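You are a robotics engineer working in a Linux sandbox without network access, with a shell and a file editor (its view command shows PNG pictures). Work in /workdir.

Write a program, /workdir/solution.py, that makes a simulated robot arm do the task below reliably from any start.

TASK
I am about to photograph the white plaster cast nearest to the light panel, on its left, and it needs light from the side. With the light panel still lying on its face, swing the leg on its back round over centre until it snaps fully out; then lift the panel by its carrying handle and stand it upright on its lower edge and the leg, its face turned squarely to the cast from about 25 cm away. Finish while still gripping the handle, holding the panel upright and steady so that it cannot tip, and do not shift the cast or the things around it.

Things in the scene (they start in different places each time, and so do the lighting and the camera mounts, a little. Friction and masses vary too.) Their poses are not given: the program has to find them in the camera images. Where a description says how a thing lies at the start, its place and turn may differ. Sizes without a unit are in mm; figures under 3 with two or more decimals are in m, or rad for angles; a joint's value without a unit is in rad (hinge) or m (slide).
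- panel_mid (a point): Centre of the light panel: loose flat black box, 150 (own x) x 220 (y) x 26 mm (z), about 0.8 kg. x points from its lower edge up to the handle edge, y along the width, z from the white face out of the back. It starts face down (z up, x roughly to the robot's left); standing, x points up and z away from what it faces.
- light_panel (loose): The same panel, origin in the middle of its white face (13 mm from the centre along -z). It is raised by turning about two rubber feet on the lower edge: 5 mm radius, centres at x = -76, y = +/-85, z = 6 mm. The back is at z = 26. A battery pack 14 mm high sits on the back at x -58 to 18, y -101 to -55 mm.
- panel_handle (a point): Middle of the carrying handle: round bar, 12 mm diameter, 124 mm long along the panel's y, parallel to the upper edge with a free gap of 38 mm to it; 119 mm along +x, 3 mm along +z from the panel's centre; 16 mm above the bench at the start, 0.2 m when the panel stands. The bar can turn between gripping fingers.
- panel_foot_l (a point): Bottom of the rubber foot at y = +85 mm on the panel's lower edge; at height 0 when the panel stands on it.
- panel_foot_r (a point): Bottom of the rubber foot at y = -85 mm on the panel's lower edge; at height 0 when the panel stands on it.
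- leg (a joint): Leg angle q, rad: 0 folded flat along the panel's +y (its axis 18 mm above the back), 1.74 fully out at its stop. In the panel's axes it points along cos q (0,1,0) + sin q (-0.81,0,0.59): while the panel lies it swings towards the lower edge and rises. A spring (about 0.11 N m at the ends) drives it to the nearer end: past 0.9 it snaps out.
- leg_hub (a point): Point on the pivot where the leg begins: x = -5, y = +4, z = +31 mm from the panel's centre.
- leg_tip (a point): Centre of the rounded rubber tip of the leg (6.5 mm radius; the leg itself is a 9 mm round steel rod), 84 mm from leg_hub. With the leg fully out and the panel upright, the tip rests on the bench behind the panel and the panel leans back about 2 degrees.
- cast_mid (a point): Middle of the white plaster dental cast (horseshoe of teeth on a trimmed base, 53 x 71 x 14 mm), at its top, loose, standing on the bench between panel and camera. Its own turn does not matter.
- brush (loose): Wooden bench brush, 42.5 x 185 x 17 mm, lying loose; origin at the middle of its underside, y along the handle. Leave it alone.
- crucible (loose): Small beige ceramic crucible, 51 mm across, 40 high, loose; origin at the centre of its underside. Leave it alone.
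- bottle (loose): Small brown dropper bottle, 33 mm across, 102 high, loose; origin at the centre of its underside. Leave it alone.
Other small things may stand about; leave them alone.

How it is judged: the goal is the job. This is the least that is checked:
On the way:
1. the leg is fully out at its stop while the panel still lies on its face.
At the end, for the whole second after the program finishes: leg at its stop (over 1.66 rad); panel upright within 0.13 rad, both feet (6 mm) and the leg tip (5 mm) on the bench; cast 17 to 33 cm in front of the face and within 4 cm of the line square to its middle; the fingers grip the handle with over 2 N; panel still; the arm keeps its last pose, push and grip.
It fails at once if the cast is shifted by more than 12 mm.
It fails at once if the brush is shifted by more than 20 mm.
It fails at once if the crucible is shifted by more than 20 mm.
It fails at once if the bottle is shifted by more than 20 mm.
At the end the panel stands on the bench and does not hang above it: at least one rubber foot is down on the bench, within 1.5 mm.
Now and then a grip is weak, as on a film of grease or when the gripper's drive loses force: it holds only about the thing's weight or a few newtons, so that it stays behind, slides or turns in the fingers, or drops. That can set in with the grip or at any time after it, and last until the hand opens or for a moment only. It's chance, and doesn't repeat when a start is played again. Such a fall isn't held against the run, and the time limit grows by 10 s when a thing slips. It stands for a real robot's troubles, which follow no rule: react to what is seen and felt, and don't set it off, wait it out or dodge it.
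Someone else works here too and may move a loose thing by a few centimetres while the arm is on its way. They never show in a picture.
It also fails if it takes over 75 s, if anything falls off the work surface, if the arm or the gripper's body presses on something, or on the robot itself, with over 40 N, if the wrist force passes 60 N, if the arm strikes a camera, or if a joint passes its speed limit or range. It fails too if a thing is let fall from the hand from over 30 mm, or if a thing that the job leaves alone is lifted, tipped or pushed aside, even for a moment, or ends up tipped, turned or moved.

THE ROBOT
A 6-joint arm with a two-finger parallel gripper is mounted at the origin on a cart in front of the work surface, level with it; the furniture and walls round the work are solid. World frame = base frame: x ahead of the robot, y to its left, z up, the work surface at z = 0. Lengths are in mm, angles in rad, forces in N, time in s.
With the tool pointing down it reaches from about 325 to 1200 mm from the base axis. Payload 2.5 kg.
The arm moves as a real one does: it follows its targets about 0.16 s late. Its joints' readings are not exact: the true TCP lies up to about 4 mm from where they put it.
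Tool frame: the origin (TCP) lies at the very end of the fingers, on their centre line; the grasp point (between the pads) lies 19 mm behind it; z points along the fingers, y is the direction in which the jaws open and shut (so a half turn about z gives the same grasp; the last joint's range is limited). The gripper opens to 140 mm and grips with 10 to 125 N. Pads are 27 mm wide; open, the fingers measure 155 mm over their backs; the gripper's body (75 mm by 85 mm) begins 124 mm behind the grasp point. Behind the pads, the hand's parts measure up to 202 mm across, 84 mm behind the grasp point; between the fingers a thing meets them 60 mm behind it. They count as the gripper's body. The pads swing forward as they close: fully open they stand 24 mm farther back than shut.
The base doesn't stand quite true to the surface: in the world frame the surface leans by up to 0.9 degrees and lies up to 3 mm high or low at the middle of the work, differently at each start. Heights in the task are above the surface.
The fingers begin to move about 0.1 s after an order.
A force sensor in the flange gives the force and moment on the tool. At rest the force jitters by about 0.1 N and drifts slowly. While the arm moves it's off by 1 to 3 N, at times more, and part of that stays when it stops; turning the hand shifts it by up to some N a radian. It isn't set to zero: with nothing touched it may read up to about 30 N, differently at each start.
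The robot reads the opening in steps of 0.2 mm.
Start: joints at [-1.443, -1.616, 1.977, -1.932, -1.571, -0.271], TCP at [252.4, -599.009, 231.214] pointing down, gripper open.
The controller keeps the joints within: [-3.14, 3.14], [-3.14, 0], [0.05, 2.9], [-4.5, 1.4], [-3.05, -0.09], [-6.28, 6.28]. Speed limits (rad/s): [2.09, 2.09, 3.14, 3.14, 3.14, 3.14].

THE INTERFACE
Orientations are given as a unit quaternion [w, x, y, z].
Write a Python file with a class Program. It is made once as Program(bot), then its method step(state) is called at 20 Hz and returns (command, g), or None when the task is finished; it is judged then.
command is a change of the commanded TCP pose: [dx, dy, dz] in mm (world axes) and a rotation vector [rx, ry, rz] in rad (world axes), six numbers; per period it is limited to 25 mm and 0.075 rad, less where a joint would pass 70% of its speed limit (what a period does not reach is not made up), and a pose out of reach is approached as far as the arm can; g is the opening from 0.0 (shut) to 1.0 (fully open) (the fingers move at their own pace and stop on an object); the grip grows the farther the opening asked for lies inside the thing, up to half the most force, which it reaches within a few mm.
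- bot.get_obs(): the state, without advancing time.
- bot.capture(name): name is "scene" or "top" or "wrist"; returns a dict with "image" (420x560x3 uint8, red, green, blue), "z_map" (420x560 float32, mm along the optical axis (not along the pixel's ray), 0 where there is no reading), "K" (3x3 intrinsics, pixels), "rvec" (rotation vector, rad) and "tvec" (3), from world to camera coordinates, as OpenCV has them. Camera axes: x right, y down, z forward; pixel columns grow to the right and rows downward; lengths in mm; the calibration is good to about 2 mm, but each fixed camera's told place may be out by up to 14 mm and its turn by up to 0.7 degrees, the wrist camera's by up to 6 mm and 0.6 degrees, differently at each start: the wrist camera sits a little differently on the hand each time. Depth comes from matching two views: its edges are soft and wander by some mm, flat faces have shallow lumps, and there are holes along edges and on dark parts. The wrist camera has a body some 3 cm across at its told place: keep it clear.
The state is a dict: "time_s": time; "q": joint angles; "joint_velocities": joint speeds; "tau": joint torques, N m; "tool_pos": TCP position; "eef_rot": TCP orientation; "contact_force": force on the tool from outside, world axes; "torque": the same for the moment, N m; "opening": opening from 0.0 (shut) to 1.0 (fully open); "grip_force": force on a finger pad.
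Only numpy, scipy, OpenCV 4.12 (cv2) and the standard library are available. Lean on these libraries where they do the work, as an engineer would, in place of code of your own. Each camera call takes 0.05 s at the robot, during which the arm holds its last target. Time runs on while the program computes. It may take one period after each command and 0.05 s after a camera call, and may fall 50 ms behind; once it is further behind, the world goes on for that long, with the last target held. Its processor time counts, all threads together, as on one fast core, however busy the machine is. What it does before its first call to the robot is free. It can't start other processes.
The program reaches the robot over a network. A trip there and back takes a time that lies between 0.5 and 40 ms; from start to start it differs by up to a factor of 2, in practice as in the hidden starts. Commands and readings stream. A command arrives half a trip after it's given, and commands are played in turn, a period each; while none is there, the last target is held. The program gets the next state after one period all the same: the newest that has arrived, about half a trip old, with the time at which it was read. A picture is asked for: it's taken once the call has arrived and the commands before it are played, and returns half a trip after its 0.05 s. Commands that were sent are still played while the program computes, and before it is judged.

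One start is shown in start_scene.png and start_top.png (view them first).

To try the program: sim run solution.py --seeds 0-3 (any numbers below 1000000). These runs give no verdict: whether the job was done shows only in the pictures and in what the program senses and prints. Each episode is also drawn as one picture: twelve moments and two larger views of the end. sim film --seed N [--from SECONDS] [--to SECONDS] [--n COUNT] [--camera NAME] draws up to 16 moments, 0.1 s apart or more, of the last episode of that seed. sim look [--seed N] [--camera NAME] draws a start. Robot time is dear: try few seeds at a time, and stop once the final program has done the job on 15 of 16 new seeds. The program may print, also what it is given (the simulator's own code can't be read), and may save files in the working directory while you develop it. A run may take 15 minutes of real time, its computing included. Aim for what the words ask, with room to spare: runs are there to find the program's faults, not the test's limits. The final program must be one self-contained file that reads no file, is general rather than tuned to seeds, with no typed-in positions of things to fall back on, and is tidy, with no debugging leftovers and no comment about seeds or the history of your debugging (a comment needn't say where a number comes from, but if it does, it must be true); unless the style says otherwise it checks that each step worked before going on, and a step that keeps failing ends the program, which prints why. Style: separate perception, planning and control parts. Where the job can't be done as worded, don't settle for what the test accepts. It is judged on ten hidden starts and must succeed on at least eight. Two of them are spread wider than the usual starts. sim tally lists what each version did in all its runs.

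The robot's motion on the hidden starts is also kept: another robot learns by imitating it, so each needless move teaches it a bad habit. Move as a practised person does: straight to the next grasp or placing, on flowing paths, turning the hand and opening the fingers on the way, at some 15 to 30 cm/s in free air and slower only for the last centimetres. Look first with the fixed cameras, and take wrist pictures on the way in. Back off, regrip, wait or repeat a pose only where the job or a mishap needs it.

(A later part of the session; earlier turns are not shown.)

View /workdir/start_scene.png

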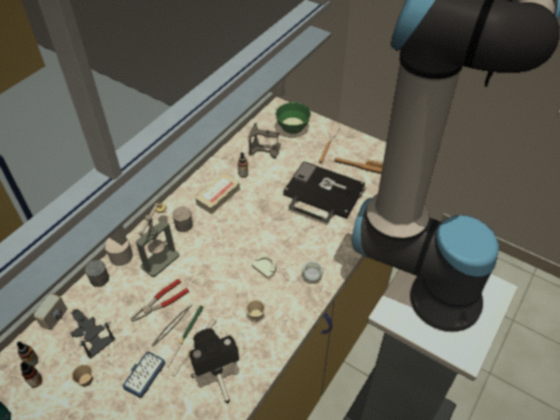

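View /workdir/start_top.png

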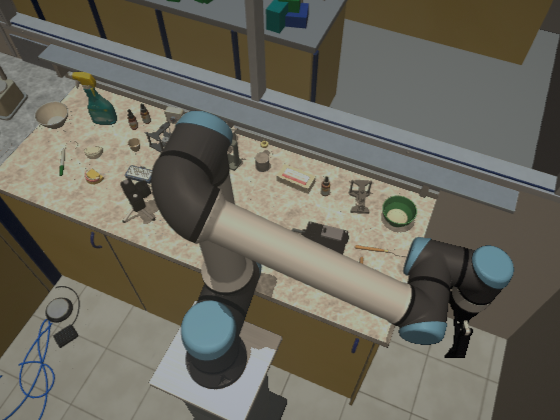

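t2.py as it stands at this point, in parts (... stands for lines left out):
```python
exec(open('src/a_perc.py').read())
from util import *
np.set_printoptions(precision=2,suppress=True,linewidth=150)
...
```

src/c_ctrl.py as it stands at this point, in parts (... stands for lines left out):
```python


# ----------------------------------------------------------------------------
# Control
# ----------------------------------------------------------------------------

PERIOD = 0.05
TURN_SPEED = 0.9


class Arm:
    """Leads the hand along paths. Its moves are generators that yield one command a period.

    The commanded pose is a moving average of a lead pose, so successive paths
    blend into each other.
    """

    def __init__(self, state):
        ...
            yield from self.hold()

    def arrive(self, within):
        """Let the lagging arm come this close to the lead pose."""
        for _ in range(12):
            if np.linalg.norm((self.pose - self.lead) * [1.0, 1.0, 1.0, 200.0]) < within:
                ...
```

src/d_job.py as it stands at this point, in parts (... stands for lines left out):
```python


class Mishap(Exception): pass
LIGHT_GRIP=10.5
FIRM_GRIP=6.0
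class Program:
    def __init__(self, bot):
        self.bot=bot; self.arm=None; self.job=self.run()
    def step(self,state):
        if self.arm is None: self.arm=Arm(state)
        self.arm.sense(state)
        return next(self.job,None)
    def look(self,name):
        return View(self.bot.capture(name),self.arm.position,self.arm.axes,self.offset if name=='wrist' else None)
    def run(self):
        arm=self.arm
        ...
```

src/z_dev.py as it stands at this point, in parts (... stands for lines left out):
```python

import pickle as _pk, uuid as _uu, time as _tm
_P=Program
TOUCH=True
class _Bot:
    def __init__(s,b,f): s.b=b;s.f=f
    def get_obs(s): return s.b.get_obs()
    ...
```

View /workdir/pics/film_22_0.png

```bash
cd /workdir; cat > t5.py <<'E'
from solution import *
import solution as M
from util import *
np.set_printoptions(precision=2,suppress=True,linewidth=150)
ax=lambda st:Rotation.from_quat(st['eef_rot'],scalar_first=True).as_matrix()
C,S=run(0);o=wrist_camera_offset(C[0],C[0]['st']['tool_pos'],ax(C[0]['st']));row=[]
for j in (7,):
    c=C[j];st=c['st'];a=Arm(st);v=View(c,a.position,a.axes,o)
    gs=Panel.on_bench(v.bench,a.position,a.pose[3],STANDING);gs=gs.moved(a.position+14*UP-gs.handle);p=fit_panel(v,gs,np.eye(3),np.eye(3))
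    W,g=unproject(c,1);h=W[...,2].copy();h[~g]=np.nan
    row=[draw(c,p,a.axes@o,vars(M),1.7,1.74),cv2.resize(hcol(h,0,220),None,fx=1.7,fy=1.7)]
    print(np.degrees(v.bench.slope))
    own=p.to_own(v.points[v.heights>4]);ims=[]
    for a_,b_ in ((2,0),(1,0)):
        im=np.full((714,952,3),255,np.uint8);k=np.linalg.norm(own,axis=1)<170
        gx,gy=np.meshgrid((np.arange(952)-476)/3,(400-np.arange(714))/3)
        cv2.rectangle(im,(int(476-3*BODY_HALF[a_]),400-225),(int(476+3*BODY_HALF[a_]),625),(0,200,0));cv2.circle(im,(int(476+3*HANDLE[a_]),400-357),18,(0,200,0))
        cv2.line(im,*[(int(476+3*q[a_]),int(400-3*q[0])) for q in (HUB,LEG_TIP)],(0,200,0))
        for q in own[k]: cv2.circle(im,(int(476+3*q[a_]),int(400-3*q[b_])),1,(0,0,200),-1)
        ims.append(im)
cv2.imwrite('pics/a.png',np.vstack([np.hstack(row),np.hstack(ims)]))
C,S=run(1);c=C[4];a=Arm(c['st']);v=View(c,a.position,a.axes)
cv2.imwrite('pics/b.png',np.hstack([c['image'][:380,:,::-1],cv2.resize(hcol(np.where(v.seen,v.relief,np.nan)),None,fx=2,fy=2)]))
E
python3 t5.py
```

View /workdir/pics/a.png

View /workdir/pics/b.png

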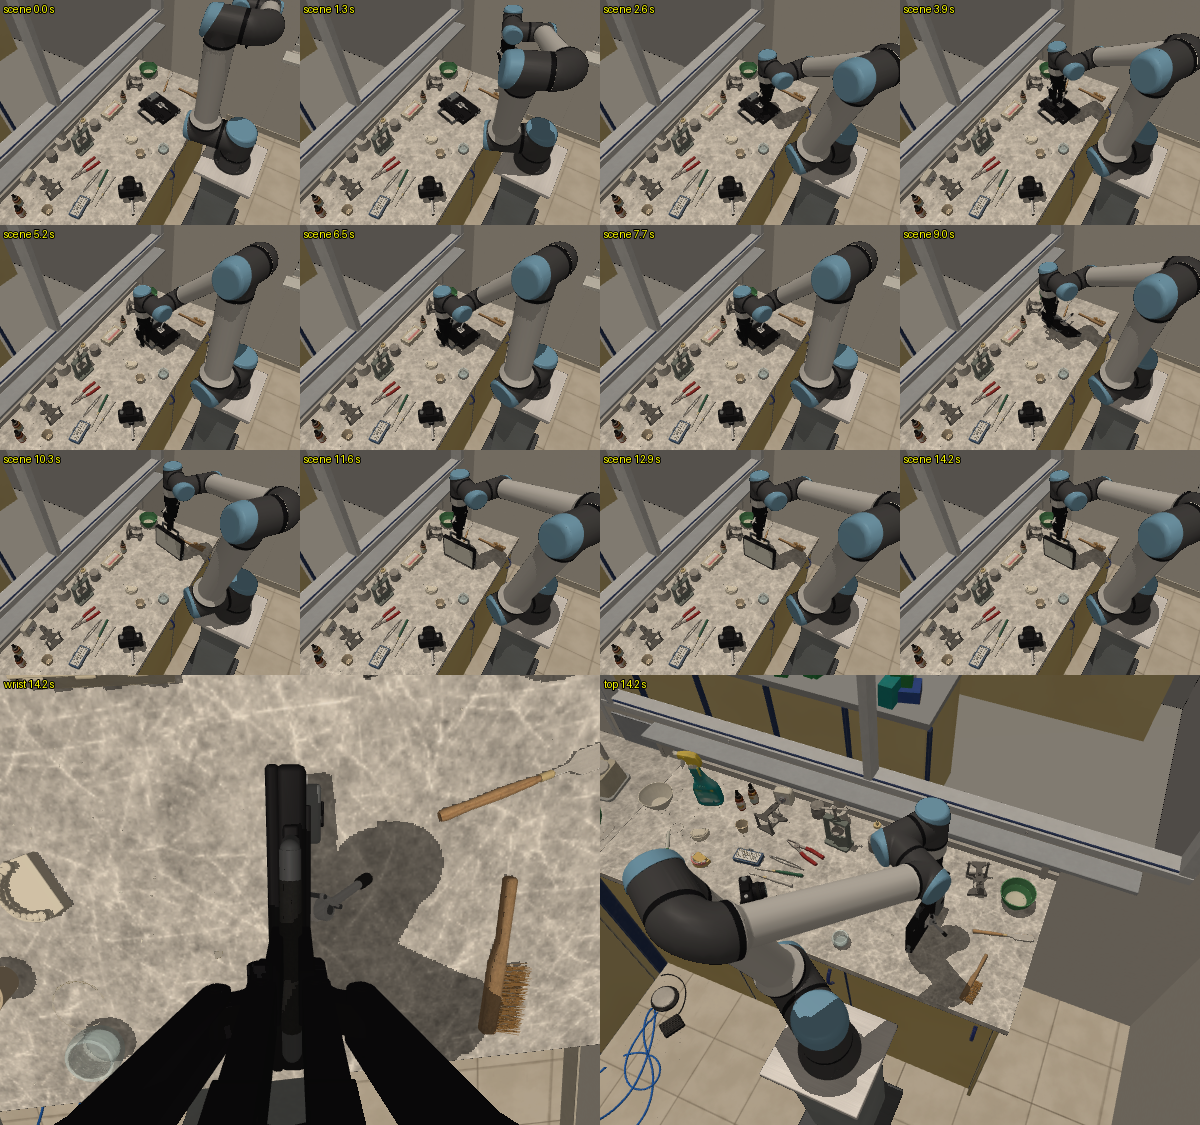

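```text
[0.11 0.82]
```

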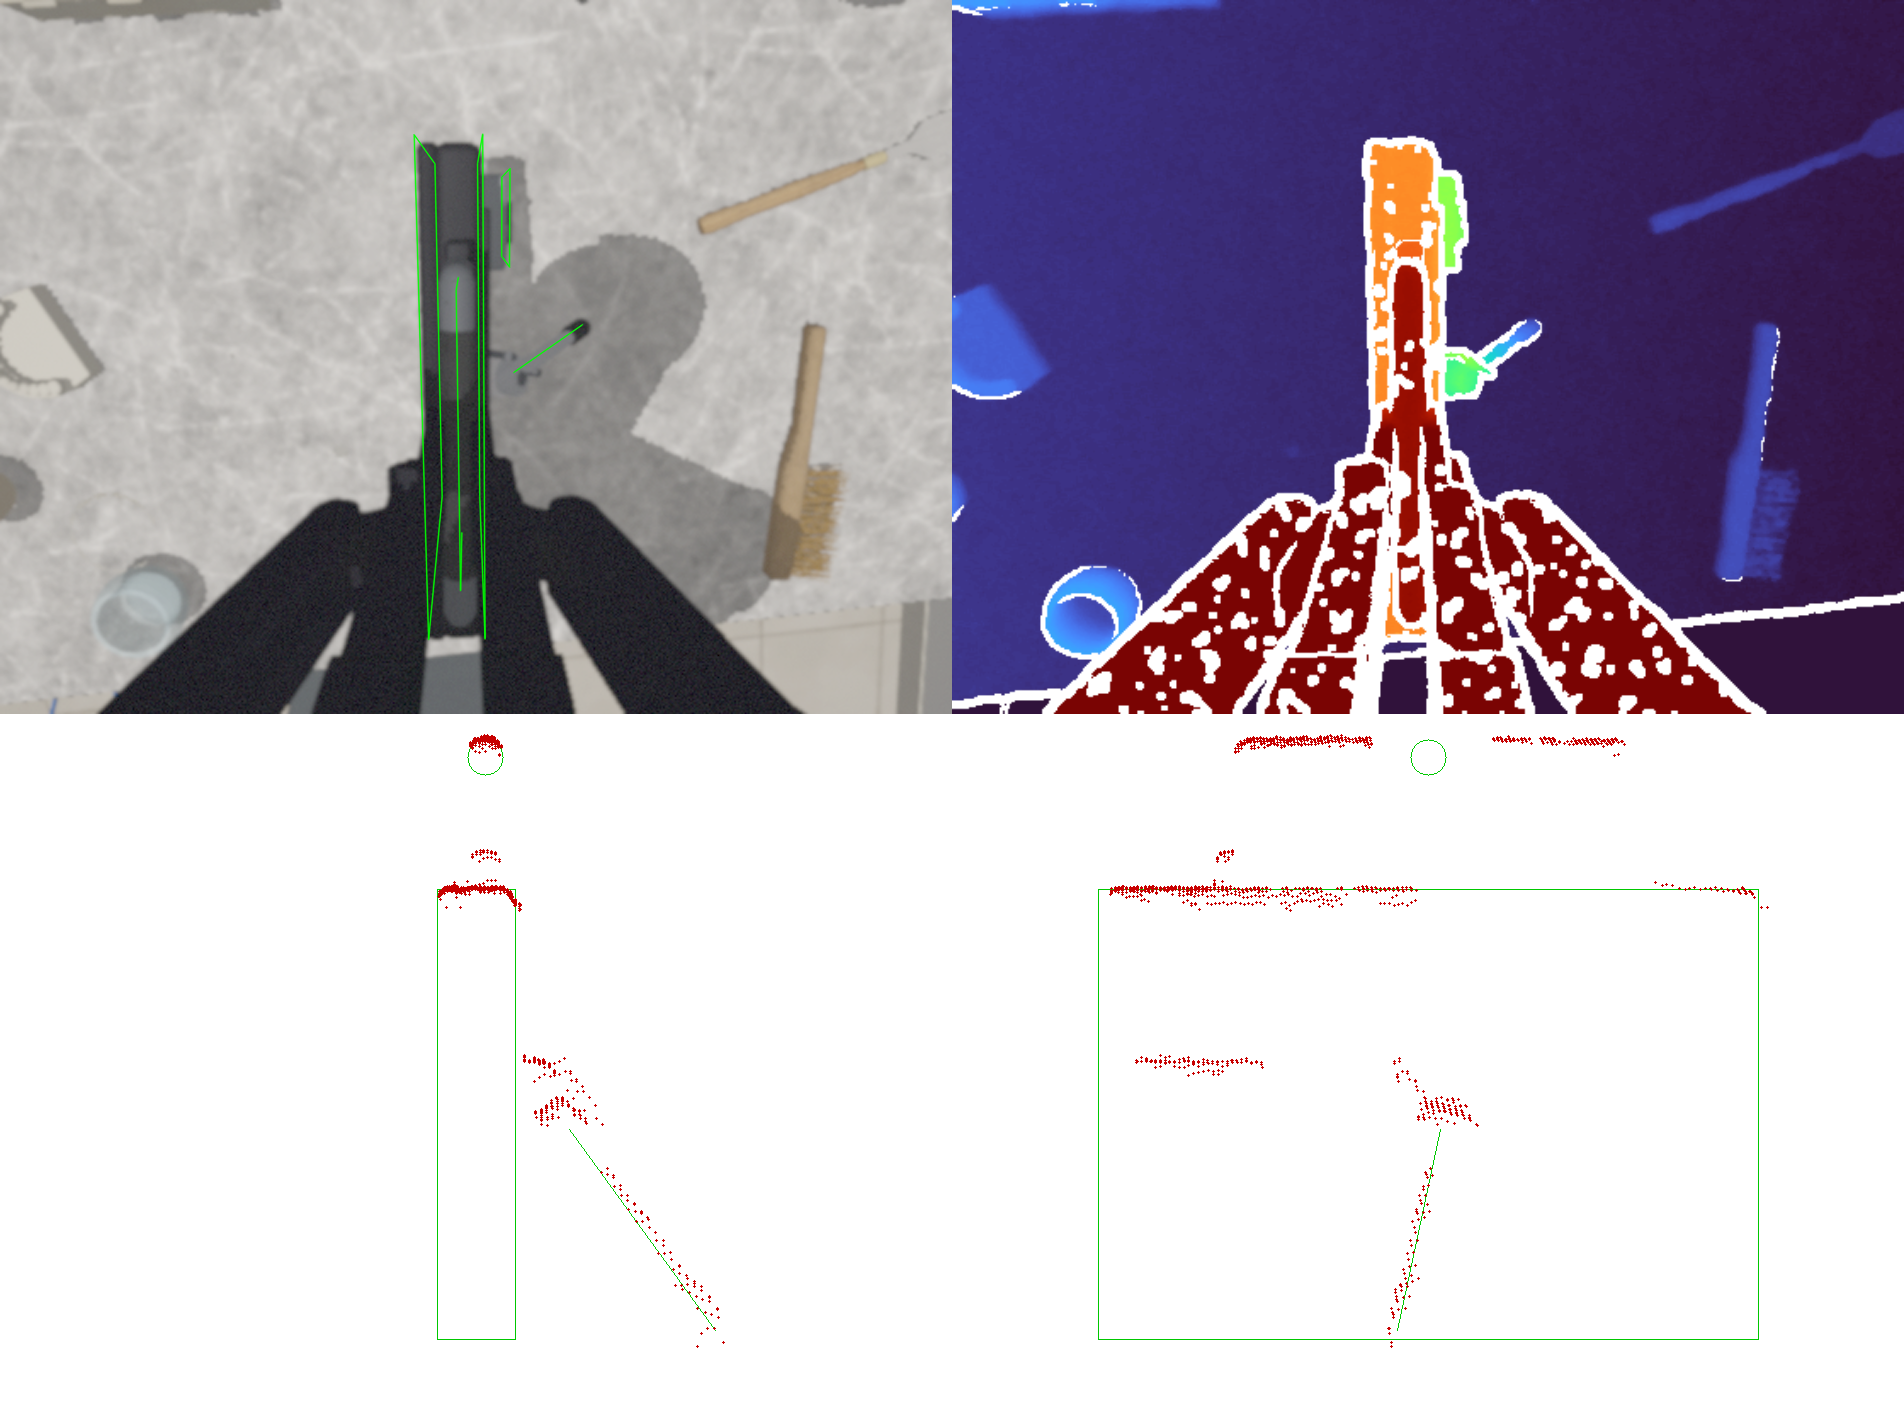

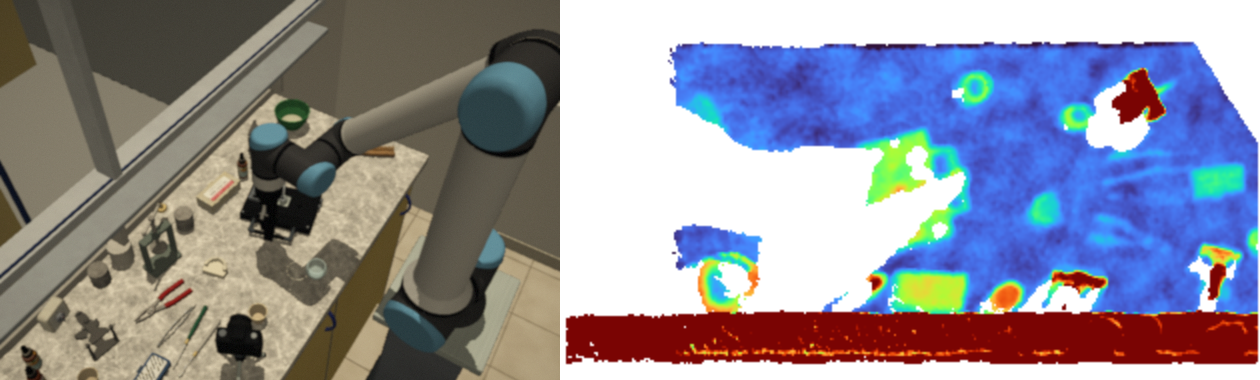

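```bash
cd /workdir; python3 - <<'E'
s=open('src/a_perc.py').read()
s=s.replace("83.5, -104.8","83.5, -104.3")
s=s.replace('''    to_world = cv2.Rodrigues(np.asarray(shot["rvec"], float))[0].T
    points = cv2.transform(seen, np.column_stack([to_world, -to_world @ shot["tvec"]]))
    return points, jump < 0.03 * depth
''','''    return cv2.transform(seen, np.column_stack(camera_pose(shot))), jump < 0.03 * depth
''')
s=s.replace('''def unproject(''','''def camera_pose(shot):
    """The camera's axes (columns) and its place in the world."""
    axes = cv2.Rodrigues(np.asarray(shot["rvec"], float))[0].T
    return axes, -axes @ shot["tvec"]


def unproject(''')
s=s.replace('''        self.close_up = wrist_offset is not None
''','''        self.tool_pos, self.tool_axes = tool_pos, tool_axes
        self.close_up = wrist_offset is not None
''')
s=s.replace('''def _to_box(''','''class WristCamera:
    """Takes wrist views, corrected for the way the camera sits on the hand."""

    def __init__(self, bot, tool_pos, tool_axes):
        """The hand must be at rest and fully open."""
        self._bot = bot
        for _ in range(3):
            shot = bot.capture("wrist")
            self._offset = wrist_camera_offset(shot, tool_pos, tool_axes)
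            if self._offset is not None:
                break
        else:
            raise GiveUp("the wrist camera does not see the fingers")
        axes, place = camera_pose(shot)
        self._tool_pos, self._tool_axes = axes.T @ (tool_pos - place), axes.T @ tool_axes

    def look(self):
        shot = self._bot.capture("wrist")
        axes, place = camera_pose(shot)
        return View(shot, place + axes @ self._tool_pos, axes @ self._tool_axes, self._offset)


def _to_box(''')
s=s.replace('''
# ----------------------------------------------------------------------------
# Geometry''','''

class Mishap(Exception):
    """A step did not work and may be tried again."""


class GiveUp(Exception):
    """The job cannot go on."""


# ----------------------------------------------------------------------------
# Geometry''')
s=s.replace('''    """The pale, low, filled mound nearest to the panel on its left.

    Returns its middle and whether all of it is in sight, or None.
    """
''','''    """Middle of the pale, low, filled mound nearest to the panel on its left, or None."""
''')
s=s.replace("int(700.0 / CELL)","int((CAST_RANGE + 60.0) / CELL)")
s=s.replace('''    if not peaks.any():
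        return None
    middle = min(spots[peaks], key=lambda spot: np.linalg.norm(spot - panel.centre[:2]))
''','''    distances = np.linalg.norm(spots[peaks] - panel.centre[:2], axis=1)
    if not np.any(distances < CAST_RANGE):
        return None
    middle = spots[peaks][np.argmin(distances)]
''')
s=s.replace('''    whole = seen[np.linalg.norm(spots - middle, axis=2) < 36.0].mean() > 0.9
    return np.append(middle, 0.0), whole
''','''    return np.append(middle, 0.0)
''')
s=s.replace("CAST_HEIGHT = 14.0\n","CAST_HEIGHT = 14.0\nCAST_RANGE = 590.0          # how far from the panel it is looked for\n")
s=s.replace('''def measure_leg(''','''def find_standing_panel(view, heading):
    """The panel resting on its feet and leg below the hand, facing roughly along `heading`."""
    bar = view.points[np.abs(view.heights - HANDLE_STANDS_AT) < 12.0, :2]
    bar = bar[np.linalg.norm(bar - view.tool_pos[:2], axis=1) < 150.0]
    if len(bar) < 20:
        return None
    middle, size, degrees = cv2.minAreaRect(bar)
    if max(size) < 40.0:
        return None
    across = np.radians(degrees) + (np.pi / 2 if size[0] > size[1] else 0.0)
    guess = Panel.on_bench(view.bench, np.array(middle), heading + wrap(2 * (across - heading)) / 2, STANDING)
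    guess = guess.moved(np.append(middle - guess.handle[:2], 0.0))
    return fit_panel(view, guess, np.eye(3)[:2], [view.bench.normal])


def find_held_panel(view, depth):
    """The panel near upright in the fingers, its handle at most `depth` behind their tips."""
    points = thinned(view.points[(view.heights > 60.0) & (np.linalg.norm(view.points - np.float32(view.tool_pos), axis=1) < 160.0)], 400)
    heading = pose_of(view.tool_pos, view.tool_axes)[3]
    guesses = []
    for lean, share in product((0.0, -0.1, 0.1, -0.2, -0.3, -0.4), (1.0, 0.6, 0.2)):
        guess = Panel.on_bench(view.bench, view.tool_pos, heading, STANDING + lean)
        guesses.append(guess.moved(view.tool_pos + share * depth * UP - guess.handle))
    guess = min(guesses, key=lambda guess: np.minimum(np.abs(distance_to_panel(guess.to_own(points))), 8.0).sum())
    return fit_panel(view, guess, np.eye(3), np.eye(3))


def measure_leg(''')
a=s.index('def find_bench_outline')
s=s[:a]+'''def find_bench_outline(view):
    """Corners of the work surface in plan view."""
    flat = cv2.erode(np.uint8(view.seen & (np.abs(view.relief) < 6.0)), np.ones((5, 5)))
    return cv2.convexHull(np.float32(CELL_XY[flat > 0]))[:, 0]


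def shift_between(view, reference):
    """The level shift that best lays one view's things over another's."""
    def solid_and_bare(source):
        return (np.float32(source.seen & (source.relief > 9.0) & (source.relief < 60.0)),
                np.float32(source.seen & (source.relief < 6.0)))

    reach = 11
    solid, bare = (np.pad(image, reach) for image in solid_and_bare(reference))
    own_solid, own_bare = solid_and_bare(view)
    agreement = (cv2.matchTemplate(solid - bare, own_solid, cv2.TM_CCORR)
                 - cv2.matchTemplate(solid, own_bare, cv2.TM_CCORR))
    spot = cv2.minMaxLoc(agreement)[3]
    return np.append(CELL * (np.array(spot[::-1]) - reach), 0.0)
'''
s=s.replace('''@dataclass
class Panel:''','''def hand_pose(position, heading):
    """A hand pose is (x, y, z, heading, tilt about x, tilt about y).

    The jaws open along the heading; with no tilt the fingers point straight down.
    """
    return np.append(position, [heading, 0.0, 0.0])


def pose_of(position, tool_axes):
    heading = np.arctan2(tool_axes[0, 0], -tool_axes[1, 0])
    return np.concatenate([position, [heading], np.cross(tool_axes[:, 2], UP)[:2]])


def rotation_of(pose):
    return Rotation.from_rotvec([*pose[4:], 0.0]) * Rotation.from_euler("ZX", [pose[3] - np.pi / 2, np.pi])


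@dataclass
class Panel:''')
open('src/a_perc.py','w').write(s)

s=open('src/b_plan.py').read()
s='\n\n'+s[s.index('# ------'):]
s=s.replace('''# Planning. A hand pose is (x, y, z, heading): the fingers point down and the
# jaws open along the heading.
''','# Planning\n')
s=s.replace('''def hand_pose(position, heading):
    return np.append(position, heading)


''','').replace("[0.0, 0.0, height, 0.0]","[0.0, 0.0, height, 0.0, 0.0, 0.0]")
s=s.replace('''GRASP_DEPTH = 12.5          # of the lying handle behind the fingertips
CARRY_HEIGHT = 10.0
''','''GRASP_DEPTH = 12.5          # of the handle behind the fingertips while the panel lies
CARRY_DEPTH = 22.0          # the same once it is upright
CARRY_HEIGHT = 9.0
''')
s=s.replace("else 22.0","else CARRY_DEPTH")
s=s.replace('''def sweep_path''','''def flight_path(start, goal):
    """An arch towards the goal that ends where a wrist picture can still correct the descent."""
    way = goal - start
    arch = min(55.0 + 0.3 * np.linalg.norm(way[:2]), 140.0)
    leave = start + 0.2 * way
    leave[2] = max(start[2], goal[2] + 0.8 * arch)
    path = curve(start, leave, lifted(goal, arch), lifted(goal, 40.0))
    return path[np.linalg.norm((path - goal)[:, :3], axis=1) > 85.0]


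def descent_path(start, goal):
    return curve(start, lifted(goal, 55.0), lifted(goal, 40.0), goal)


def sweep_path''')
a=s.index('def raise_path');b=s.index('class FreeSpace')
s=s[:a]+'''def raise_path(panel, bench, slide):
    """The handle's arc about the feet, which are drawn forward by `slide` early on.

    Returns two hand paths and the panel as it then stands. On the first path the
    hand lifts the handle. On the second the panel props itself on its feet, and
    the bar slides from the fingertips to the middle of the pads.
    """
    propped = 1.0
    angles = np.linspace(0.0, STANDING, 33)
    poses = []
    for raised in angles:
        ahead = slide * min(raised / 0.8, 1.0) - FOOT_RADIUS * raised
        stage = Panel.on_bench(bench, panel.pivot + ahead * level(panel.heading), panel.heading, raised)
        depth = np.interp(raised, [propped, STANDING], [GRASP_DEPTH, CARRY_DEPTH])
        poses.append(hand_pose(stage.handle - depth * UP, panel.heading))
    return *np.split(np.array(poses), [np.searchsorted(angles, propped + 0.15)]), stage


def hand_for(goal, panel, tool_pos, tool_axes):
    """The hand pose that brings the panel, held as it is now, to `goal`."""
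    turn = goal.axes @ panel.axes.T
    return pose_of(goal.to_world(panel.to_own(tool_pos)), turn @ tool_axes)


'''+s[b:]
s=s.replace('''        free = outline.copy()
''','''        free = filled_outline(outline)
''')
s+='''

def support_gaps(panel, bench):
    """Heights of the two feet and the leg's tip above the bench."""
    centres = panel.to_world(np.vstack([FEET, LEG_TIP]))
    return bench.height_of(centres) - [FOOT_RADIUS, FOOT_RADIUS, LEG_TIP_RADIUS]
'''
open('src/b_plan.py','w').write(s)
s=open('src/a_perc.py').read()
s=s.replace('''    outline = cv2.convexHull(np.int32(cell_of(panel.to_world(PANEL_EXTREMES))[::-1]).T.copy())
    covered = cv2.fillConvexPoly(np.zeros(GRID_SHAPE, np.uint8), outline, 1)
    covered = cv2.dilate(covered, np.uint8(_ring(0.0, 14.0 if view.close_up else 24.0) > 0))
''','''    margin = np.uint8(_ring(0.0, 14.0 if view.close_up else 24.0) > 0)
    covered = cv2.dilate(filled_outline(panel.to_world(PANEL_EXTREMES)), margin)
''')
s=s.replace('''def thinned(''','''def filled_outline(points):
    """Grid mask of the convex hull of points."""
    hull = cv2.convexHull(np.int32(np.column_stack(cell_of(points)[::-1])))
    return cv2.fillConvexPoly(np.zeros(GRID_SHAPE, np.uint8), hull, 1)


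def thinned(''')
open('src/a_perc.py','w').write(s)
E
cat > src/c_ctrl.py <<'E'


# ----------------------------------------------------------------------------
# Control
# ----------------------------------------------------------------------------

PERIOD = 0.05
TURN_SPEED = 0.9
ARM_STIFFNESS = 20.0        # N per mm that the target lies inside a contact

# Openings to ask for. The farther one lies inside the 12 mm bar, the harder the grip.
OPEN_ROUND_BAR = 36.0
SLIDING_GRIP = 11.4
TURNING_GRIP = 10.5
CARRYING_GRIP = 8.0


class Arm:
    """Leads the hand along paths. Its moves are generators that yield one command a period.

    The commanded pose is a moving average of a lead pose, so successive paths
    blend into each other.
    """

    def __init__(self, state):
        self.pushes = deque(maxlen=3)       # latest upward forces on the hand
        self.grips = deque(maxlen=2)        # latest pad forces
        self.sense(state)
        self.lead = self.pose
        self.opening = MAX_OPENING
        self.watch = None                   # called after every period; raises to break off a move
        self._sent = self.lead
        self._recent = deque([self.lead] * 5, maxlen=5)

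    def sense(self, state):
        self.axes = Rotation.from_quat(np.roll(state["eef_rot"], -1)).as_matrix()
        self.position = np.array(state["tool_pos"], float)
        self.pose = pose_of(self.position, self.axes)
        self.gap = state["opening"] * MAX_OPENING
        self.grips.append(state["grip_force"])
        self.pushes.append(state["contact_force"][2])

    def hold(self, periods=1):
        for _ in range(periods):
            self._recent.append(self.lead)
            target = np.mean(self._recent, axis=0)
            turn = (rotation_of(target) * rotation_of(self._sent).inv()).as_rotvec()
            command = np.append(target[:3] - self._sent[:3], turn)
            share = 1.0 / max(1.0, np.linalg.norm(command[:3]) / 18.0, np.linalg.norm(turn) / 0.06)
            self._sent = self._sent + share * (target - self._sent)
            yield share * command, self.opening / MAX_OPENING
            if self.watch:
                self.watch()

    def follow(self, path, *speeds):
        """Lead through the poses, with the given speeds spread evenly over the way."""
        path = np.vstack([self.lead, path])
        path[:, 3] = np.unwrap(path[:, 3])
        steps = np.diff(path, axis=0)
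        lengths = np.linalg.norm(steps[:, :3], axis=1) + 1e-6
        share = (np.cumsum(lengths) - lengths / 2) / lengths.sum()
        speed = np.interp(share, np.linspace(0.0, 1.0, len(speeds)), speeds)
        durations = np.maximum(lengths / speed, np.linalg.norm(steps[:, 3:], axis=1) / TURN_SPEED)
        times = np.append(0.0, np.cumsum(durations))
        for time in np.linspace(0.0, times[-1], max(round(times[-1] / PERIOD), 1) + 1)[1:]:
            self.lead = np.array([np.interp(time, times, column) for column in path.T])
            yield from self.hold()

    def arrive(self, within):
        """Let the lagging arm come this close to the lead pose."""
        for _ in range(12):
            behind = self.lead - self.pose
            if np.linalg.norm(behind[:3]) + 100.0 * np.linalg.norm(wrap(behind[3:])) < within:
                return
            yield from self.hold()

    def halt(self, rise=0.0):
        """Drop the path and stay where the hand is, or a little above or below."""
        heading = self.lead[3] + wrap(self.pose[3] - self.lead[3])
        self.lead = lifted(self.pose, rise)
        self.lead[3] = heading
        self._recent.extend([self.lead] * self._recent.maxlen)
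E
cat > src/d_job.py <<'E'


# ----------------------------------------------------------------------------
# The job
# ----------------------------------------------------------------------------

ATTEMPTS = 6
PANEL_WEIGHT = 7.8


class Program:
    def __init__(self, bot):
        self.bot = bot
        self.arm = Arm(bot.get_obs())
        self.wrist = None
        self.view = None            # latest wrist view
        self.panel = None
        self.cast = None
        self.outline = None         # of the bench, as the scene camera has it
        self.obstacles = []
        self.space = None
        self.leg_out = False
        self.upright_in_hand = False
        self.empty_push = 0.0       # upward force read with nothing touched
        self.job = self._run()

    def step(self, state):
        self.arm.sense(state)
        return next(self.job, None)

    def _run(self):
        try:
            yield from self._survey()
            for attempt in range(ATTEMPTS):
                try:
                    if attempt:
                        yield from self._recover()
                    yield from self._do_what_is_left()
                    return
                except Mishap as mishap:
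                    print(f"Mishap: {mishap}.")
                    self.arm.watch = None
                    self.arm.halt()
                    reason = mishap
            yield from self.arm.hold(4)
            raise GiveUp(f"{ATTEMPTS} attempts failed; in the last, {reason}")
        except GiveUp as cause:
            print(f"Stopped: {cause}.")

    def _do_what_is_left(self):
        if not self.upright_in_hand:
            if not self.leg_out:
                yield from self._swing_leg()
            yield from self._grasp_handle()
            if self.panel.lying:
                yield from self._raise_panel()
        if not self._faces_cast(20.0, 10.0):
            yield from self._carry()
            yield from self._set_down()
        yield from self._check_result()

    # Looking

    def _fixed_view(self, name):
        return View(self.bot.capture(name), self.arm.position, self.arm.axes)

    def _survey(self):
        """Find the panel and the cast with the fixed cameras."""
        arm = self.arm
        self.wrist = WristCamera(self.bot, arm.position, arm.axes)
        self.empty_push = np.mean(arm.pushes)
        for name in ("scene", "top"):
            view = self._fixed_view(name)
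            if self.outline is None:
                self.outline = find_bench_outline(view)
            self.panel = self.panel or find_lying_panel(view, np.pi / 2, 1.0)
            self.cast = self.panel and find_cast(view, self.panel)
            if self.cast is not None:
                return
        if self.panel is None:
            raise GiveUp("no light panel lies on the bench")
        # Something hides the cast from both: look down on the bench left of the panel.
        yield from arm.follow([hand_pose(self.panel.centre + [0.0, 200.0, 300.0], np.pi / 2)], 290.0)
        yield from arm.arrive(20.0)
        self.cast = find_cast(self.wrist.look(), self.panel)
        if self.cast is None:
            raise GiveUp("no plaster cast stands to the left of the panel")

    def _locate_resting_panel(self):
        """Update the loose panel, its leg and its surroundings from a wrist picture."""
        view, last = self.wrist.look(), self.panel
        fallen = last.pivot - PIVOT[0] * level(last.heading)
        panel = find_standing_panel(view, last.heading) or find_lying_panel(view, last.heading, 0.3, fallen)
        panel = panel or find_lying_panel(view, last.heading, 1.0)
        if panel is None:
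            raise Mishap("the panel is not seen lying on its face or standing")
        self.view, self.panel = view, panel
        self.obstacles.append(find_obstacles(view, panel))
        leg = measure_leg(view, panel)
        if leg is not None:
            self.leg_out = leg > LEG_STOP - 0.15 or not panel.lying

    def _locate_held_panel(self):
        """Update the panel in the fingers, and the cast, from a wrist picture."""
        view = self.wrist.look()
        panel = find_held_panel(view, CARRY_DEPTH)
        if panel is None:
            raise Mishap("the panel is not seen in the fingers")
        self.view, self.panel = view, panel
        self._update_cast(find_cast(view, panel))

    def _update_cast(self, sighting):
        if sighting is not None and np.linalg.norm(sighting - self.cast) < 130.0:
            self.cast = sighting

    def _map_surroundings(self):
        """Add what the scene camera sees beyond the wrist view, shifted to match it."""
        scene = self._fixed_view("scene")
        shift = shift_between(scene, self.view)
        panel = self.panel.moved(-shift)
        cast = find_cast(scene, panel)
        self._update_cast(None if cast is None else cast + shift)
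        beyond = find_obstacles(scene, panel) + shift[:2]
        beyond = beyond[~self.view.seen[cell_of(beyond)]]
        self.space = FreeSpace(self.outline + shift[:2], np.vstack([beyond, *self.obstacles]))

    def _faces_cast(self, distance_slack, side_slack):
        ahead, aside = cast_from_face(self.panel, self.cast)
        return abs(ahead - LIGHT_DISTANCE) < distance_slack and abs(aside) < side_slack

    # Feeling

    def _watch_for_bump(self):
        if self.arm.pushes[-1] > self.empty_push + 15.0:
            raise Mishap("the fingers bumped into something")

    def _watch_handle(self):
        if max(self.arm.grips) < 0.5 and self.arm.gap < self.arm.opening + 0.3:
            raise Mishap("the handle slipped out of the fingers")

    def _watch_load(self):
        self._watch_handle()
        if max(self.arm.grips) < 10.0:
            raise Mishap("the grip is weak")
        handle_height = self.view.bench.height_of(self.arm.position) + CARRY_DEPTH
        airborne = handle_height > HANDLE_STANDS_AT + 0.7 * CARRY_HEIGHT
        if airborne and min(self.arm.pushes) > self.empty_push - 0.4 * PANEL_WEIGHT:
            raise Mishap("the hand no longer feels the panel's weight")

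    # Moving

    def _approach(self, goal_for):
        """Fly towards a pose on the panel and take a wrist picture on the way in."""
        path = flight_path(self.arm.lead, goal_for(self.panel))
        if len(path):
            yield from self.arm.follow(path, 280.0, 280.0, 230.0)
            self._locate_resting_panel()

    def _swing_leg(self):
        arm = self.arm
        arm.opening, arm.watch = 0.0, self._watch_for_bump
        yield from self._approach(lambda panel: sweep_path(panel)[0])
        sweep = sweep_path(self.panel)
        yield from arm.follow(descent_path(arm.lead, sweep[0]), 230.0, 170.0, 70.0)
        yield from arm.follow(sweep, 90.0, 130.0)

    def _grasp_handle(self):
        arm = self.arm
        arm.watch = self._watch_for_bump
        arm.opening = OPEN_ROUND_BAR
        yield from self._approach(grasp_pose)
        if not self.leg_out:
            raise Mishap("the leg is not seen at its stop")
        yield from arm.follow(descent_path(arm.lead, grasp_pose(self.panel)), 210.0, 140.0, 50.0)
        yield from arm.arrive(3.0)
        yield from self._close_on_handle()

    def _close_on_handle(self):
        arm = self.arm
        self.empty_push = np.mean(arm.pushes)
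        arm.watch = None
        arm.opening = TURNING_GRIP if self.panel.lying else CARRYING_GRIP
        yield from arm.hold()
        if self.space is None:
            self._map_surroundings()
        for _ in range(10):
            yield from arm.hold()
            if min(arm.grips) > 8.0 and arm.gap < 2 * BAR_RADIUS + 2.0:
                self.upright_in_hand = not self.panel.lying
                return
        raise Mishap("the fingers have no firm hold of the handle")

    def _raise_panel(self):
        arm = self.arm
        arm.watch = self._watch_handle
        lift, prop, standing = raise_path(self.panel, self.view.bench, slide_needed(self.space, self.panel))
        yield from arm.follow(lift, 130.0, 200.0, 200.0, 200.0)
        arm.opening = SLIDING_GRIP
        yield from arm.follow(prop, 200.0, 180.0, 100.0)
        yield from arm.arrive(6.0)
        arm.opening = CARRYING_GRIP
        self.panel, self.upright_in_hand = standing, True
        yield from arm.hold(2)

    def _carry(self):
        """Take the upright panel, just clear of the bench, to a place facing the cast."""
        arm = self.arm
        held = self.panel, arm.lead[:3], rotation_of(arm.lead).as_matrix()
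        for _ in range(3):
            route = carry_route(self.space, self.panel, self.cast)
            if route is None:
                raise Mishap("there is no free place facing the cast")
            stages = [Panel.on_bench(self.view.bench, row[:2], row[2], STANDING) for row in route]
            path = np.array([lifted(hand_for(stage, *held), CARRY_HEIGHT) for stage in stages])
            arm.watch = self._watch_handle
            yield from arm.follow(path[:1], 60.0)
            arm.watch = self._watch_load
            yield from arm.follow(path, 110.0, 180.0, 180.0, 110.0)
            yield from arm.arrive(6.0)
            self._locate_held_panel()
            if self._faces_cast(50.0, 25.0):
                return
            held = self.panel, self.view.tool_pos, self.view.tool_axes
        raise Mishap("the cast is never where it was last seen")

    def _set_down(self):
        """Square the panel to the cast and the bench, and lower it until the bench bears it."""
        arm, view = self.arm, self.view
        arm.watch = self._watch_handle
        to_cast = self.cast - self.panel.pivot
        goal = Panel.on_bench(view.bench, self.panel.pivot, np.arctan2(to_cast[1], to_cast[0]), STANDING)
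        rest = hand_for(goal, self.panel, view.tool_pos, view.tool_axes)
        rest[:2] = arm.lead[:2]
        if support_gaps(self.panel, view.bench)[:2].mean() < 3.0:
            raise Mishap("the panel slid down in the fingers")
        yield from self._lower_to(rest)

    def _lower_to(self, rest):
        arm = self.arm
        hanging = np.mean(arm.pushes)
        yield from arm.follow([lifted(rest, 2.0)], 45.0)
        while arm.pushes[-1] < hanging + 0.5 * PANEL_WEIGHT:
            if arm.position[2] < rest[2] - 5.0:
                raise Mishap("the hand did not feel the panel touch down")
            arm.lead = lifted(arm.lead, -8.0 * PERIOD)
            yield from arm.hold()
        arm.halt(-(PANEL_WEIGHT + 4.0) / ARM_STIFFNESS)

    def _check_result(self):
        arm = self.arm
        yield from arm.hold(3)
        self._locate_held_panel()
        yield from arm.hold()
        leg = measure_leg(self.view, self.panel)
        if max(arm.grips) < 10.0:
            raise Mishap("the grip is weak")
        if support_gaps(self.panel, self.view.bench).max() > 4.0:
            raise Mishap("the panel does not rest on both feet and the leg")
        if leg is not None and leg < LEG_STOP - 0.15:
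            raise Mishap("the leg has left its stop")
        if not self._faces_cast(55.0, 20.0):
            raise Mishap("the panel does not face the cast")
        ahead, aside = cast_from_face(self.panel, self.cast)
        print(f"Done: the cast is {ahead:.0f} mm from the face and {abs(aside):.0f} mm off its middle.")

    def _recover(self):
        """Get back to a known state: the panel upright in a fresh grip, or loose and located."""
        arm = self.arm
        yield from arm.hold(4)
        if self.upright_in_hand and arm.gap > CARRYING_GRIP + 0.5:
            self.upright_in_hand = False
            yield from self._regrip()
            return
        self.upright_in_hand = False
        arm.opening = OPEN_ROUND_BAR
        yield from arm.hold(3)
        clear = hand_pose(arm.lead[:3], arm.lead[3])
        clear[2] = max(clear[2] + 20.0, 80.0)
        yield from arm.follow([clear], 180.0)
        yield from arm.arrive(5.0)
        self._locate_resting_panel()

    def _regrip(self):
        """Let the panel stand where its feet are, the fingers still round the bar, and grip anew."""
        arm = self.arm
        self._locate_held_panel()
        gap = support_gaps(self.panel, self.view.bench).min()
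        if gap > 2.0:
            yield from arm.follow([lifted(arm.lead, 1.0 - gap)], 45.0)
            yield from arm.arrive(1.5)
        self.panel = Panel.on_bench(self.view.bench, self.panel.pivot, self.panel.heading, STANDING)
        arm.opening = 2 * BAR_RADIUS + 5.0
        yield from arm.hold()
        yield from arm.follow([grasp_pose(self.panel)], 80.0)
        yield from arm.arrive(3.0)
        arm.opening = OPEN_ROUND_BAR
        yield from arm.hold(4)
        yield from self._close_on_handle()
E
python3 - <<'E'
s=open('/workdir/src/a_perc.py').read()
s=s.replace('''    def raised(self):
        """0 on its face, pi/2 upright."""
        return np.arctan2(self.axes[2, 0], self.axes[2, 2])''','''    def lying(self):
        return self.axes[2, 2] > 0.9''')
open('/workdir/src/a_perc.py','w').write(s)
s=open('/workdir/src/b_plan.py').read()
s=s.replace("panel.raised < 0.5","panel.lying").replace("aim_error","cast_from_face")
open('/workdir/src/b_plan.py','w').write(s)
s=open('/workdir/src/z_dev.py').read()
s=s.replace("TOUCH=True\n",'''_h=_P._locate_held_panel;_r=_P._locate_resting_panel;_cr=carry_route;_sn=slide_needed;_sb=shift_between
def _T(s): return f"{s.bot.get_obs()['time_s']:.2f}"
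def _hh(s):
    _h(s);v,p=s.view,s.panel
    print(_T(s),'held',((p.handle-v.tool_pos)@v.tool_axes).round(1),'gaps',support_gaps(p,v.bench).round(1),'leg',np.round(measure_leg(v,p) or -1,2),'cast',np.round(cast_from_face(p,s.cast)),'tilt',np.degrees(s.arm.pose[4:]).round(1),'push',round(s.arm.pushes[-1]-s.empty_push,1),'grip',round(s.arm.grips[-1],1))
def _rr(s):
    _r(s);v,p=s.view,s.panel
    print(_T(s),'rest',p.centre.round(1),round(np.degrees(p.heading),1),'leg',np.round(measure_leg(v,p) or -1,2),'hand',p.to_own(v.tool_pos).round())
def carry_route(sp,p,c):
    r=_cr(sp,p,c)
    if r is not None: print('   route',(r[0]*[1,1,57.3]).round(),(r[-1]*[1,1,57.3]).round(),'room',sp.round_panel(r[:,:2],r[:,2]).round()[::2],'cast',c.round())
    return r
def slide_needed(*a):
    r=_sn(*a)
    if r: print('   slide',r)
    return r
_P._locate_held_panel=_hh;_P._locate_resting_panel=_rr
''')
open('/workdir/src/z_dev.py','w').write(s)
E
bash go.sh 1-4; python3 tr.py 1 4.5 20 2
```

```text
seed 1: ran (13.95 s, 0.13 s of it while the program computed)
  peaks (forces smoothed over 0.04 s; joint_speed as a share of its limit): {'wrist_N': 28.41, 'joint_speed': 0.26}
  printed:
    2.54 rest [552.  -17.7  15.7] 105.3 leg 0.07 hand [-55. 119. 118.]
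    4.39 rest [550.7 -18.4  15.8] 104.8 leg 1.79 hand [17. 22. 67.]
    Mishap: the handle slipped out of the fingers.
    7.20 rest [550.9 -19.6  15.8] 104.8 leg 1.8 hand [115.  -0.  59.]
       route [ 572. -101.  105.] [551.  16.  82.] room [40. 38. 39. 40. 42. 46.] cast [588. 267.   0.]
    11.85 held [  2.6   0.1 -20.6] gaps [ 6.8  4.3 11.7] leg 1.76 cast [260.  -2.] tilt [-0.2  0.1] push -9.3 grip 41.5
    12.60 held [  3.    0.1 -20.7] gaps [1.2 0.3 0.7] leg 1.75 cast [252.  -0.] tilt [ 3.6 -1.1] push 7.4 grip 43.0
    Done: the cast is 252 mm from the face and 0 mm off its middle.
seed 2: ran (11.67 s, 0.06 s of it while the program computed)
  peaks (forces smoothed over 0.04 s; joint_speed as a share of its limit): {'wrist_N': 36.94, 'joint_speed': 0.25}; upsets: ['light_panel was moved 19 mm at 2.1 s']
  printed:
    2.32 rest [ 522.2 -125.4   13.9] 75.5 leg 0.06 hand [-43. 107. 118.]
    4.17 rest [ 521.3 -124.    14.3] 75.2 leg 1.79 hand [15. 22. 66.]
       route [ 500. -205.   75.] [559.  21.  75.] room [ 14.  58.  75. 100.  65.  50.] cast [623. 266.   0.]
    9.72 held [  4.    0.4 -20. ] gaps [ 5.5  3.5 11.9] leg 1.73 cast [259.   7.] tilt [0.  0.1] push -7.2 grip 41.1
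    10.32 held [  3.    0.1 -20. ] gaps [3.5 2.2 1.4] leg 1.76 cast [243.   4.] tilt [ 4.1 -1.5] push 19.7 grip 43.7
    Done: the cast is 243 mm from the face and 4 mm off its middle.
seed 3: ran (11.18 s, 0.11 s of it while the program computed)
  peaks (forces smoothed over 0.04 s; joint_speed as a share of its limit): {'wrist_N': 47.07, 'joint_speed': 0.26}; upsets: ['light_panel was moved 25 mm at 1.8 s']
  printed:
    2.36 rest [493.4 -23.1  12.5] 92.7 leg 0.07 hand [-90.  84. 132.]
    4.47 rest [492.4 -23.7  12.3] 92.6 leg 1.78 hand [27. 19. 69.]
       route [ 496. -108.   93.] [451. -26. 108.] room [71. 65. 62. 60. 55. 51.] cast [373. 215.   0.]
    9.12 held [  3.5  -0.1 -21.3] gaps [ 7.3  5.6 13.5] leg 1.73 cast [258.  -3.] tilt [-0.2 -0. ] push -9.0 grip 42.0
    9.83 held [  3.1  -0.1 -21.4] gaps [2.8 1.4 1. ] leg 1.76 cast [250.   0.] tilt [4.2 0.8] push 21.6 grip 45.0
    Done: the cast is 250 mm from the face and 0 mm off its middle.
seed 4: ran (11.53 s, 0.11 s of it while the program computed)
  peaks (forces smoothed over 0.04 s; joint_speed as a share of its limit): {'wrist_N': 30.84, 'joint_speed': 0.24}
  printed:
    2.27 rest [ 540.3 -118.3   19.2] 76.0 leg 0.07 hand [-73.  91. 131.]
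    4.22 rest [ 540.1 -119.3   19.3] 76.2 leg 1.75 hand [19. 23. 67.]
       slide 5.0
       route [ 521. -196.   76.] [555. -17.  72.] room [15. 40. 58. 81. 55. 42.] cast [634. 224.   0.]
    9.48 held [  1.3   0.  -21.3] gaps [ 7.6  5.7 14.2] leg 1.75 cast [257.  -2.] tilt [0.  0.1] push -7.8 grip 41.8
    10.18 held [  1.6  -0.2 -21.3] gaps [2.4 1.1 1.3] leg 1.74 cast [243.   4.] tilt [ 4.4 -1.9] push 11.3 grip 43.8
    Done: the cast is 243 mm from the face and 4 mm off its middle.
seed 1 drawn, picture: /workdir/pics/film_26_1.png
seed 2 drawn, picture: /workdir/pics/film_26_2.png
seed 3 drawn, picture: /workdir/pics/film_26_3.png
seed 4 drawn, picture: /workdir/pics/film_26_4.png
4 run
[('wrist', 0.05), ('scene', 0.11), ('wrist', 2.54), ('wrist', 4.39), ('scene', 5.59), ('wrist', 7.2), ('wrist', 11.85), ('wrist', 12.55)]
4.54 [524.3  33.0  85.8] v186 sz75.3 F [ 2.9  3.2 -0.9] gap36.0 g0.0 ask36.0 
4.64 [523.4  51.6  81.9] v190 sz64.1 F [ 3.2  3.4 -1.0] gap36.0 g0.0 ask36.0 
4.74 [522.5  67.7  74.2] v175 sz52.4 F [ 3.2  3.9 -1.4] gap36.0 g0.0 ask36.0 
4.84 [521.6  79.9  64.0] v154 sz41.0 F [ 2.8  4.0 -1.6] gap36.0 g0.0 ask36.0 
4.94 [521.0  88.0  52.8] v133 sz31.0 F [ 2.9  3.8 -1.6] gap36.0 g0.0 ask36.0 
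5.04 [520.6  92.7  41.9] v114 sz22.5 F [ 2.1  4.2 -1.6] gap36.0 g0.0 ask36.0 
5.14 [520.4  95.0  32.0] v97 sz15.3 F [ 2.9  3.5 -1.5] gap36.0 g0.0 ask36.0 
5.24 [520.3  96.0  23.5] v82 sz9.9 F [ 2.3  4.1 -2.4] gap36.0 g0.0 ask36.0 
5.34 [520.3  96.4  16.3] v68 sz7.1 F [ 2.3  3.2 -2.0] gap36.0 g0.0 ask36.0 
5.44 [520.2  96.6  11.2] v46 sz6.5 F [ 2.5  3.2 -1.9] gap36.0 g0.0 ask36.0 
5.54 [520.2  96.6   8.2] v24 sz6.5 F [ 3.0  3.7 -1.8] gap36.0 g0.0 ask10.5 cpu40
5.69 [520.2  96.6   6.8] v5 sz6.5 F [ 2.2  3.4 -1.7] gap13.7 g0.0 ask10.5 
5.79 [520.2  96.8   6.7] v0 sz7.9 F [-4.5  6.5 10.4] gap11.1 g13.9 ask10.5 
5.89 [520.1  96.8   6.9] v4 sz14.9 F [ 2.7  6.8 -5.3] gap10.9 g13.0 ask10.5 
5.99 [519.9  96.6   9.3] v34 sz27.9 F [ 0.3  7.8 -5.2] gap10.9 g12.7 ask10.5 
6.09 [520.1  95.6  16.4] v86 sz43.3 F [ 1.3  8.4 -5.8] gap10.9 g11.4 ask10.5 
6.19 [521.3  93.1  28.5] v136 sz59.9 F [ 2.4  4.4 -2.9] gap10.5 g0.0 ask10.5 
6.29 [522.8  89.4  42.9] v151 sz35.6 F [2.5 3.0 0.2] gap10.5 g0.0 ask10.5 
6.39 [523.9  88.9  45.0] v32 sz35.6 F [ 2.3  3.6 -0.9] gap10.5 g0.0 ask10.5 
6.49 [522.5  90.4  39.3] v54 sz35.6 F [ 2.8  3.2 -2.9] gap10.5 g0.0 ask36.0 
6.59 [522.1  91.0  36.8] v19 sz37.4 F [ 2.8  3.6 -2.2] gap20.4 g0.0 ask36.0 
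6.69 [521.9  91.3  36.3] v3 sz46.3 F [ 2.6  3.6 -2.0] gap35.9 g0.0 ask36.0 
6.79 [521.8  91.4  39.5] v45 sz62.3 F [ 2.6  3.5 -3.6] gap36.0 g0.0 ask36.0 
6.89 [521.8  91.4  48.5] v105 sz74.7 F [ 2.3  3.0 -3.4] gap36.0 g0.0 ask36.0 
6.99 [522.2  91.3  61.3] v130 sz80.0 F [ 2.6  3.4 -2.1] gap36.0 g0.0 ask36.0 
7.09 [522.4  91.3  71.9] v95 sz80.0 F [ 2.3  3.7 -1.5] gap36.0 g0.0 ask36.0 
7.25 [522.3  91.3  78.6] v31 sz74.4 F [ 2.1  3.4 -2.0] gap36.0 g0.0 ask36.0 
7.35 [522.2  91.6  78.0] v18 sz62.3 F [ 2.1  2.9 -1.3] gap36.0 g0.0 ask36.0 
7.45 [522.0  92.5  72.1] v75 sz46.8 F [ 2.6  3.6 -0.4] gap36.0 g0.0 ask36.0 
7.55 [521.5  93.7  60.8] v125 sz34.0 F [ 2.2  3.0 -1.4] gap36.0 g0.0 ask36.0 
7.65 [521.1  94.6  47.6] v132 sz23.9 F [ 2.2  2.9 -1.8] gap36.0 g0.0 ask36.0 
7.75 [520.8  95.1  35.5] v117 sz15.9 F [ 2.3  2.6 -1.3] gap36.0 g0.0 ask36.0 
7.85 [520.6  95.3  25.3] v97 sz10.0 F [ 2.0  4.0 -2.1] gap36.0 g0.0 ask36.0 
7.95 [520.5  95.4  17.2] v76 sz7.1 F [ 3.1  3.3 -1.7] gap36.0 g0.0 ask36.0 
8.05 [520.5  95.4  11.5] v49 sz6.6 F [ 2.0  4.0 -2.3] gap36.0 g0.0 ask36.0 
8.15 [520.4  95.4   8.4] v26 sz6.6 F [ 2.6  3.6 -1.8] gap36.0 g0.0 ask10.5 
8.25 [520.5  95.4   7.1] v9 sz6.6 F [ 2.3  3.6 -1.9] gap36.0 g0.0 ask10.5 
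8.35 [520.5  95.4   6.8] v3 sz6.6 F [ 2.4  3.4 -1.7] gap13.7 g0.0 ask10.5 
8.45 [520.6  95.4   6.7] v0 sz7.9 F [-1.5  3.5  5.6] gap11.1 g13.6 ask10.5 
8.55 [520.5  95.4   6.9] v4 sz14.9 F [ 3.8  3.5 -5.5] gap10.9 g12.9 ask10.5 
8.65 [520.4  95.1   9.5] v35 sz27.9 F [ 3.5  4.1 -6.9] gap10.9 g13.0 ask10.5 
8.75 [520.6  94.2  16.6] v85 sz43.4 F [ 2.8  6.7 -6.7] gap10.9 g13.0 ask10.5 
8.85 [521.3  92.1  28.3] v129 sz59.9 F [ 1.7  7.6 -5.8] gap10.9 g13.0 ask10.5 
8.95 [522.6  88.4  42.9] v157 sz77.3 F [ 1.0  8.2 -5.8] gap10.9 g12.9 ask10.5 
9.05 [524.4  83.1  59.1] v176 sz94.7 F [ 2.0  8.5 -4.8] gap10.9 g12.8 ask10.5 
9.15 [526.6  75.8  76.1] v189 sz111.2 F [ 1.4  8.8 -3.2] gap10.9 g12.7 ask10.5 
9.25 [529.4  66.7  93.1] v197 sz126.5 F [ 1.4  9.7 -2.5] gap10.9 g12.7 ask10.5 
9.35 [532.6  55.8 109.5] v200 sz140.5 F [ 0.4  9.9 -1.3] gap10.9 g12.6 ask10.5 
9.45 [536.1  43.4 124.9] v201 sz152.9 F [-0.1 12.2  1.0] gap10.9 g12.7 ask10.5 
9.55 [540.1  29.6 139.0] v201 sz163.2 F [-0.4 15.2  5.9] gap10.9 g13.0 ask10.5 
9.65 [544.6  14.5 151.7] v202 sz171.3 F [-2.8 18.2 12.5] gap10.9 g13.5 ask11.4 
9.75 [549.4  -2.0 162.5] v204 sz176.9 F [-4.4 19.0 22.2] gap10.9 g14.5 ask11.4 
9.85 [554.2 -20.1 170.6] v202 sz180.5 F [ 0.6 10.6  9.9] gap11.4 g7.3 ask11.4 
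9.95 [559.1 -38.5 176.5] v198 sz182.2 F [1.0 9.0 9.4] gap11.4 g7.5 ask11.4 
10.05 [564.0 -56.7 180.3] v190 sz182.3 F [ 2.5  7.8 11.0] gap11.4 g7.8 ask11.4 
10.15 [568.6 -74.0 182.4] v177 sz181.5 F [ 2.3  5.8 11.4] gap11.5 g8.0 ask11.4 
10.25 [572.7 -89.5 182.9] v155 sz180.6 F [ 2.6  4.5 11.2] gap11.5 g8.2 ask11.4 
10.35 [ 576.0 -102.1  182.6] v120 sz180.1 F [ 3.1  2.8 11.3] gap11.5 g8.4 ask11.4 
10.45 [ 578.1 -110.4  182.0] v74 sz180.1 F [ 3.6  2.7 11.7] gap11.5 g8.5 ask8.0 
10.55 [ 579.2 -114.3  181.7] v31 sz180.7 F [ 3.4  2.6 11.9] gap11.5 g8.6 ask8.0 cpu19
10.65 [ 579.5 -115.7  181.9] v9 sz183.7 F [ 3.4  3.2 11.5] gap9.7 g42.9 ask8.0 
10.75 [ 579.2 -115.7  182.3] v8 sz187.4 F [ 6.5  4.2 -3.7] gap9.5 g41.9 ask8.0 
10.85 [ 577.9 -114.3  183.5] v28 sz189.2 F [  2.4   3.1 -11.5] gap9.5 g41.4 ask8.0 
10.95 [ 576.7 -110.2  185.9] v58 sz189.2 F [  2.5   2.3 -10.5] gap9.5 g41.4 ask8.0 
11.05 [ 574.8 -101.5  187.6] v102 sz189.2 F [  2.7   1.9 -10.1] gap9.5 g41.5 ask8.0 
11.15 [571.7 -88.9 188.1] v138 sz189.3 F [  3.0   1.8 -11.3] gap9.5 g41.5 ask8.0 
11.25 [568.2 -73.9 188.3] v159 sz189.3 F [  3.5   2.3 -10.7] gap9.5 g41.5 ask8.0 
11.35 [564.3 -57.6 188.4] v169 sz189.4 F [  3.4   2.7 -11.5] gap9.5 g41.5 ask8.0 
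11.45 [560.4 -41.3 188.5] v166 sz189.4 F [  3.4   1.5 -11.3] gap9.5 g41.5 ask8.0 
11.55 [556.8 -26.0 188.5] v153 sz189.4 F [  2.9   1.7 -10.4] gap9.5 g41.5 ask8.0 
11.65 [553.7 -13.3 188.5] v122 sz189.4 F [  2.9   1.6 -11.1] gap9.5 g41.5 ask8.0 
11.75 [551.6  -4.9 188.6] v75 sz189.4 F [  3.0   2.2 -11.1] gap9.5 g41.5 ask8.0 
11.90 [550.4   0.1 188.6] v25 sz187.9 F [  3.2   1.5 -10.8] gap9.5 g41.5 ask8.0 
12.00 [550.3   0.8 188.2] v9 sz185.7 F [  3.7   0.6 -11.1] gap9.5 g41.5 ask8.0 
12.10 [550.2   1.2 186.8] v17 sz183.7 F [  3.6   1.2 -11.2] gap9.5 g41.5 ask8.0 
12.20 [550.1   1.2 184.8] v20 sz182.9 F [  3.0   0.9 -10.9] gap9.5 g41.5 ask8.0 
12.30 [550.0   1.1 183.2] v14 sz182.1 F [ 2.9  0.9 -9.5] gap9.5 g41.6 ask8.0 
12.40 [550.6   1.2 182.8] v7 sz182.3 F [2.8 4.6 2.1] gap9.5 g42.7 ask8.0 
12.50 [550.8   1.3 182.8] v2 sz182.3 F [2.8 6.8 5.5] gap9.5 g43.0 ask8.0 cpu105
```

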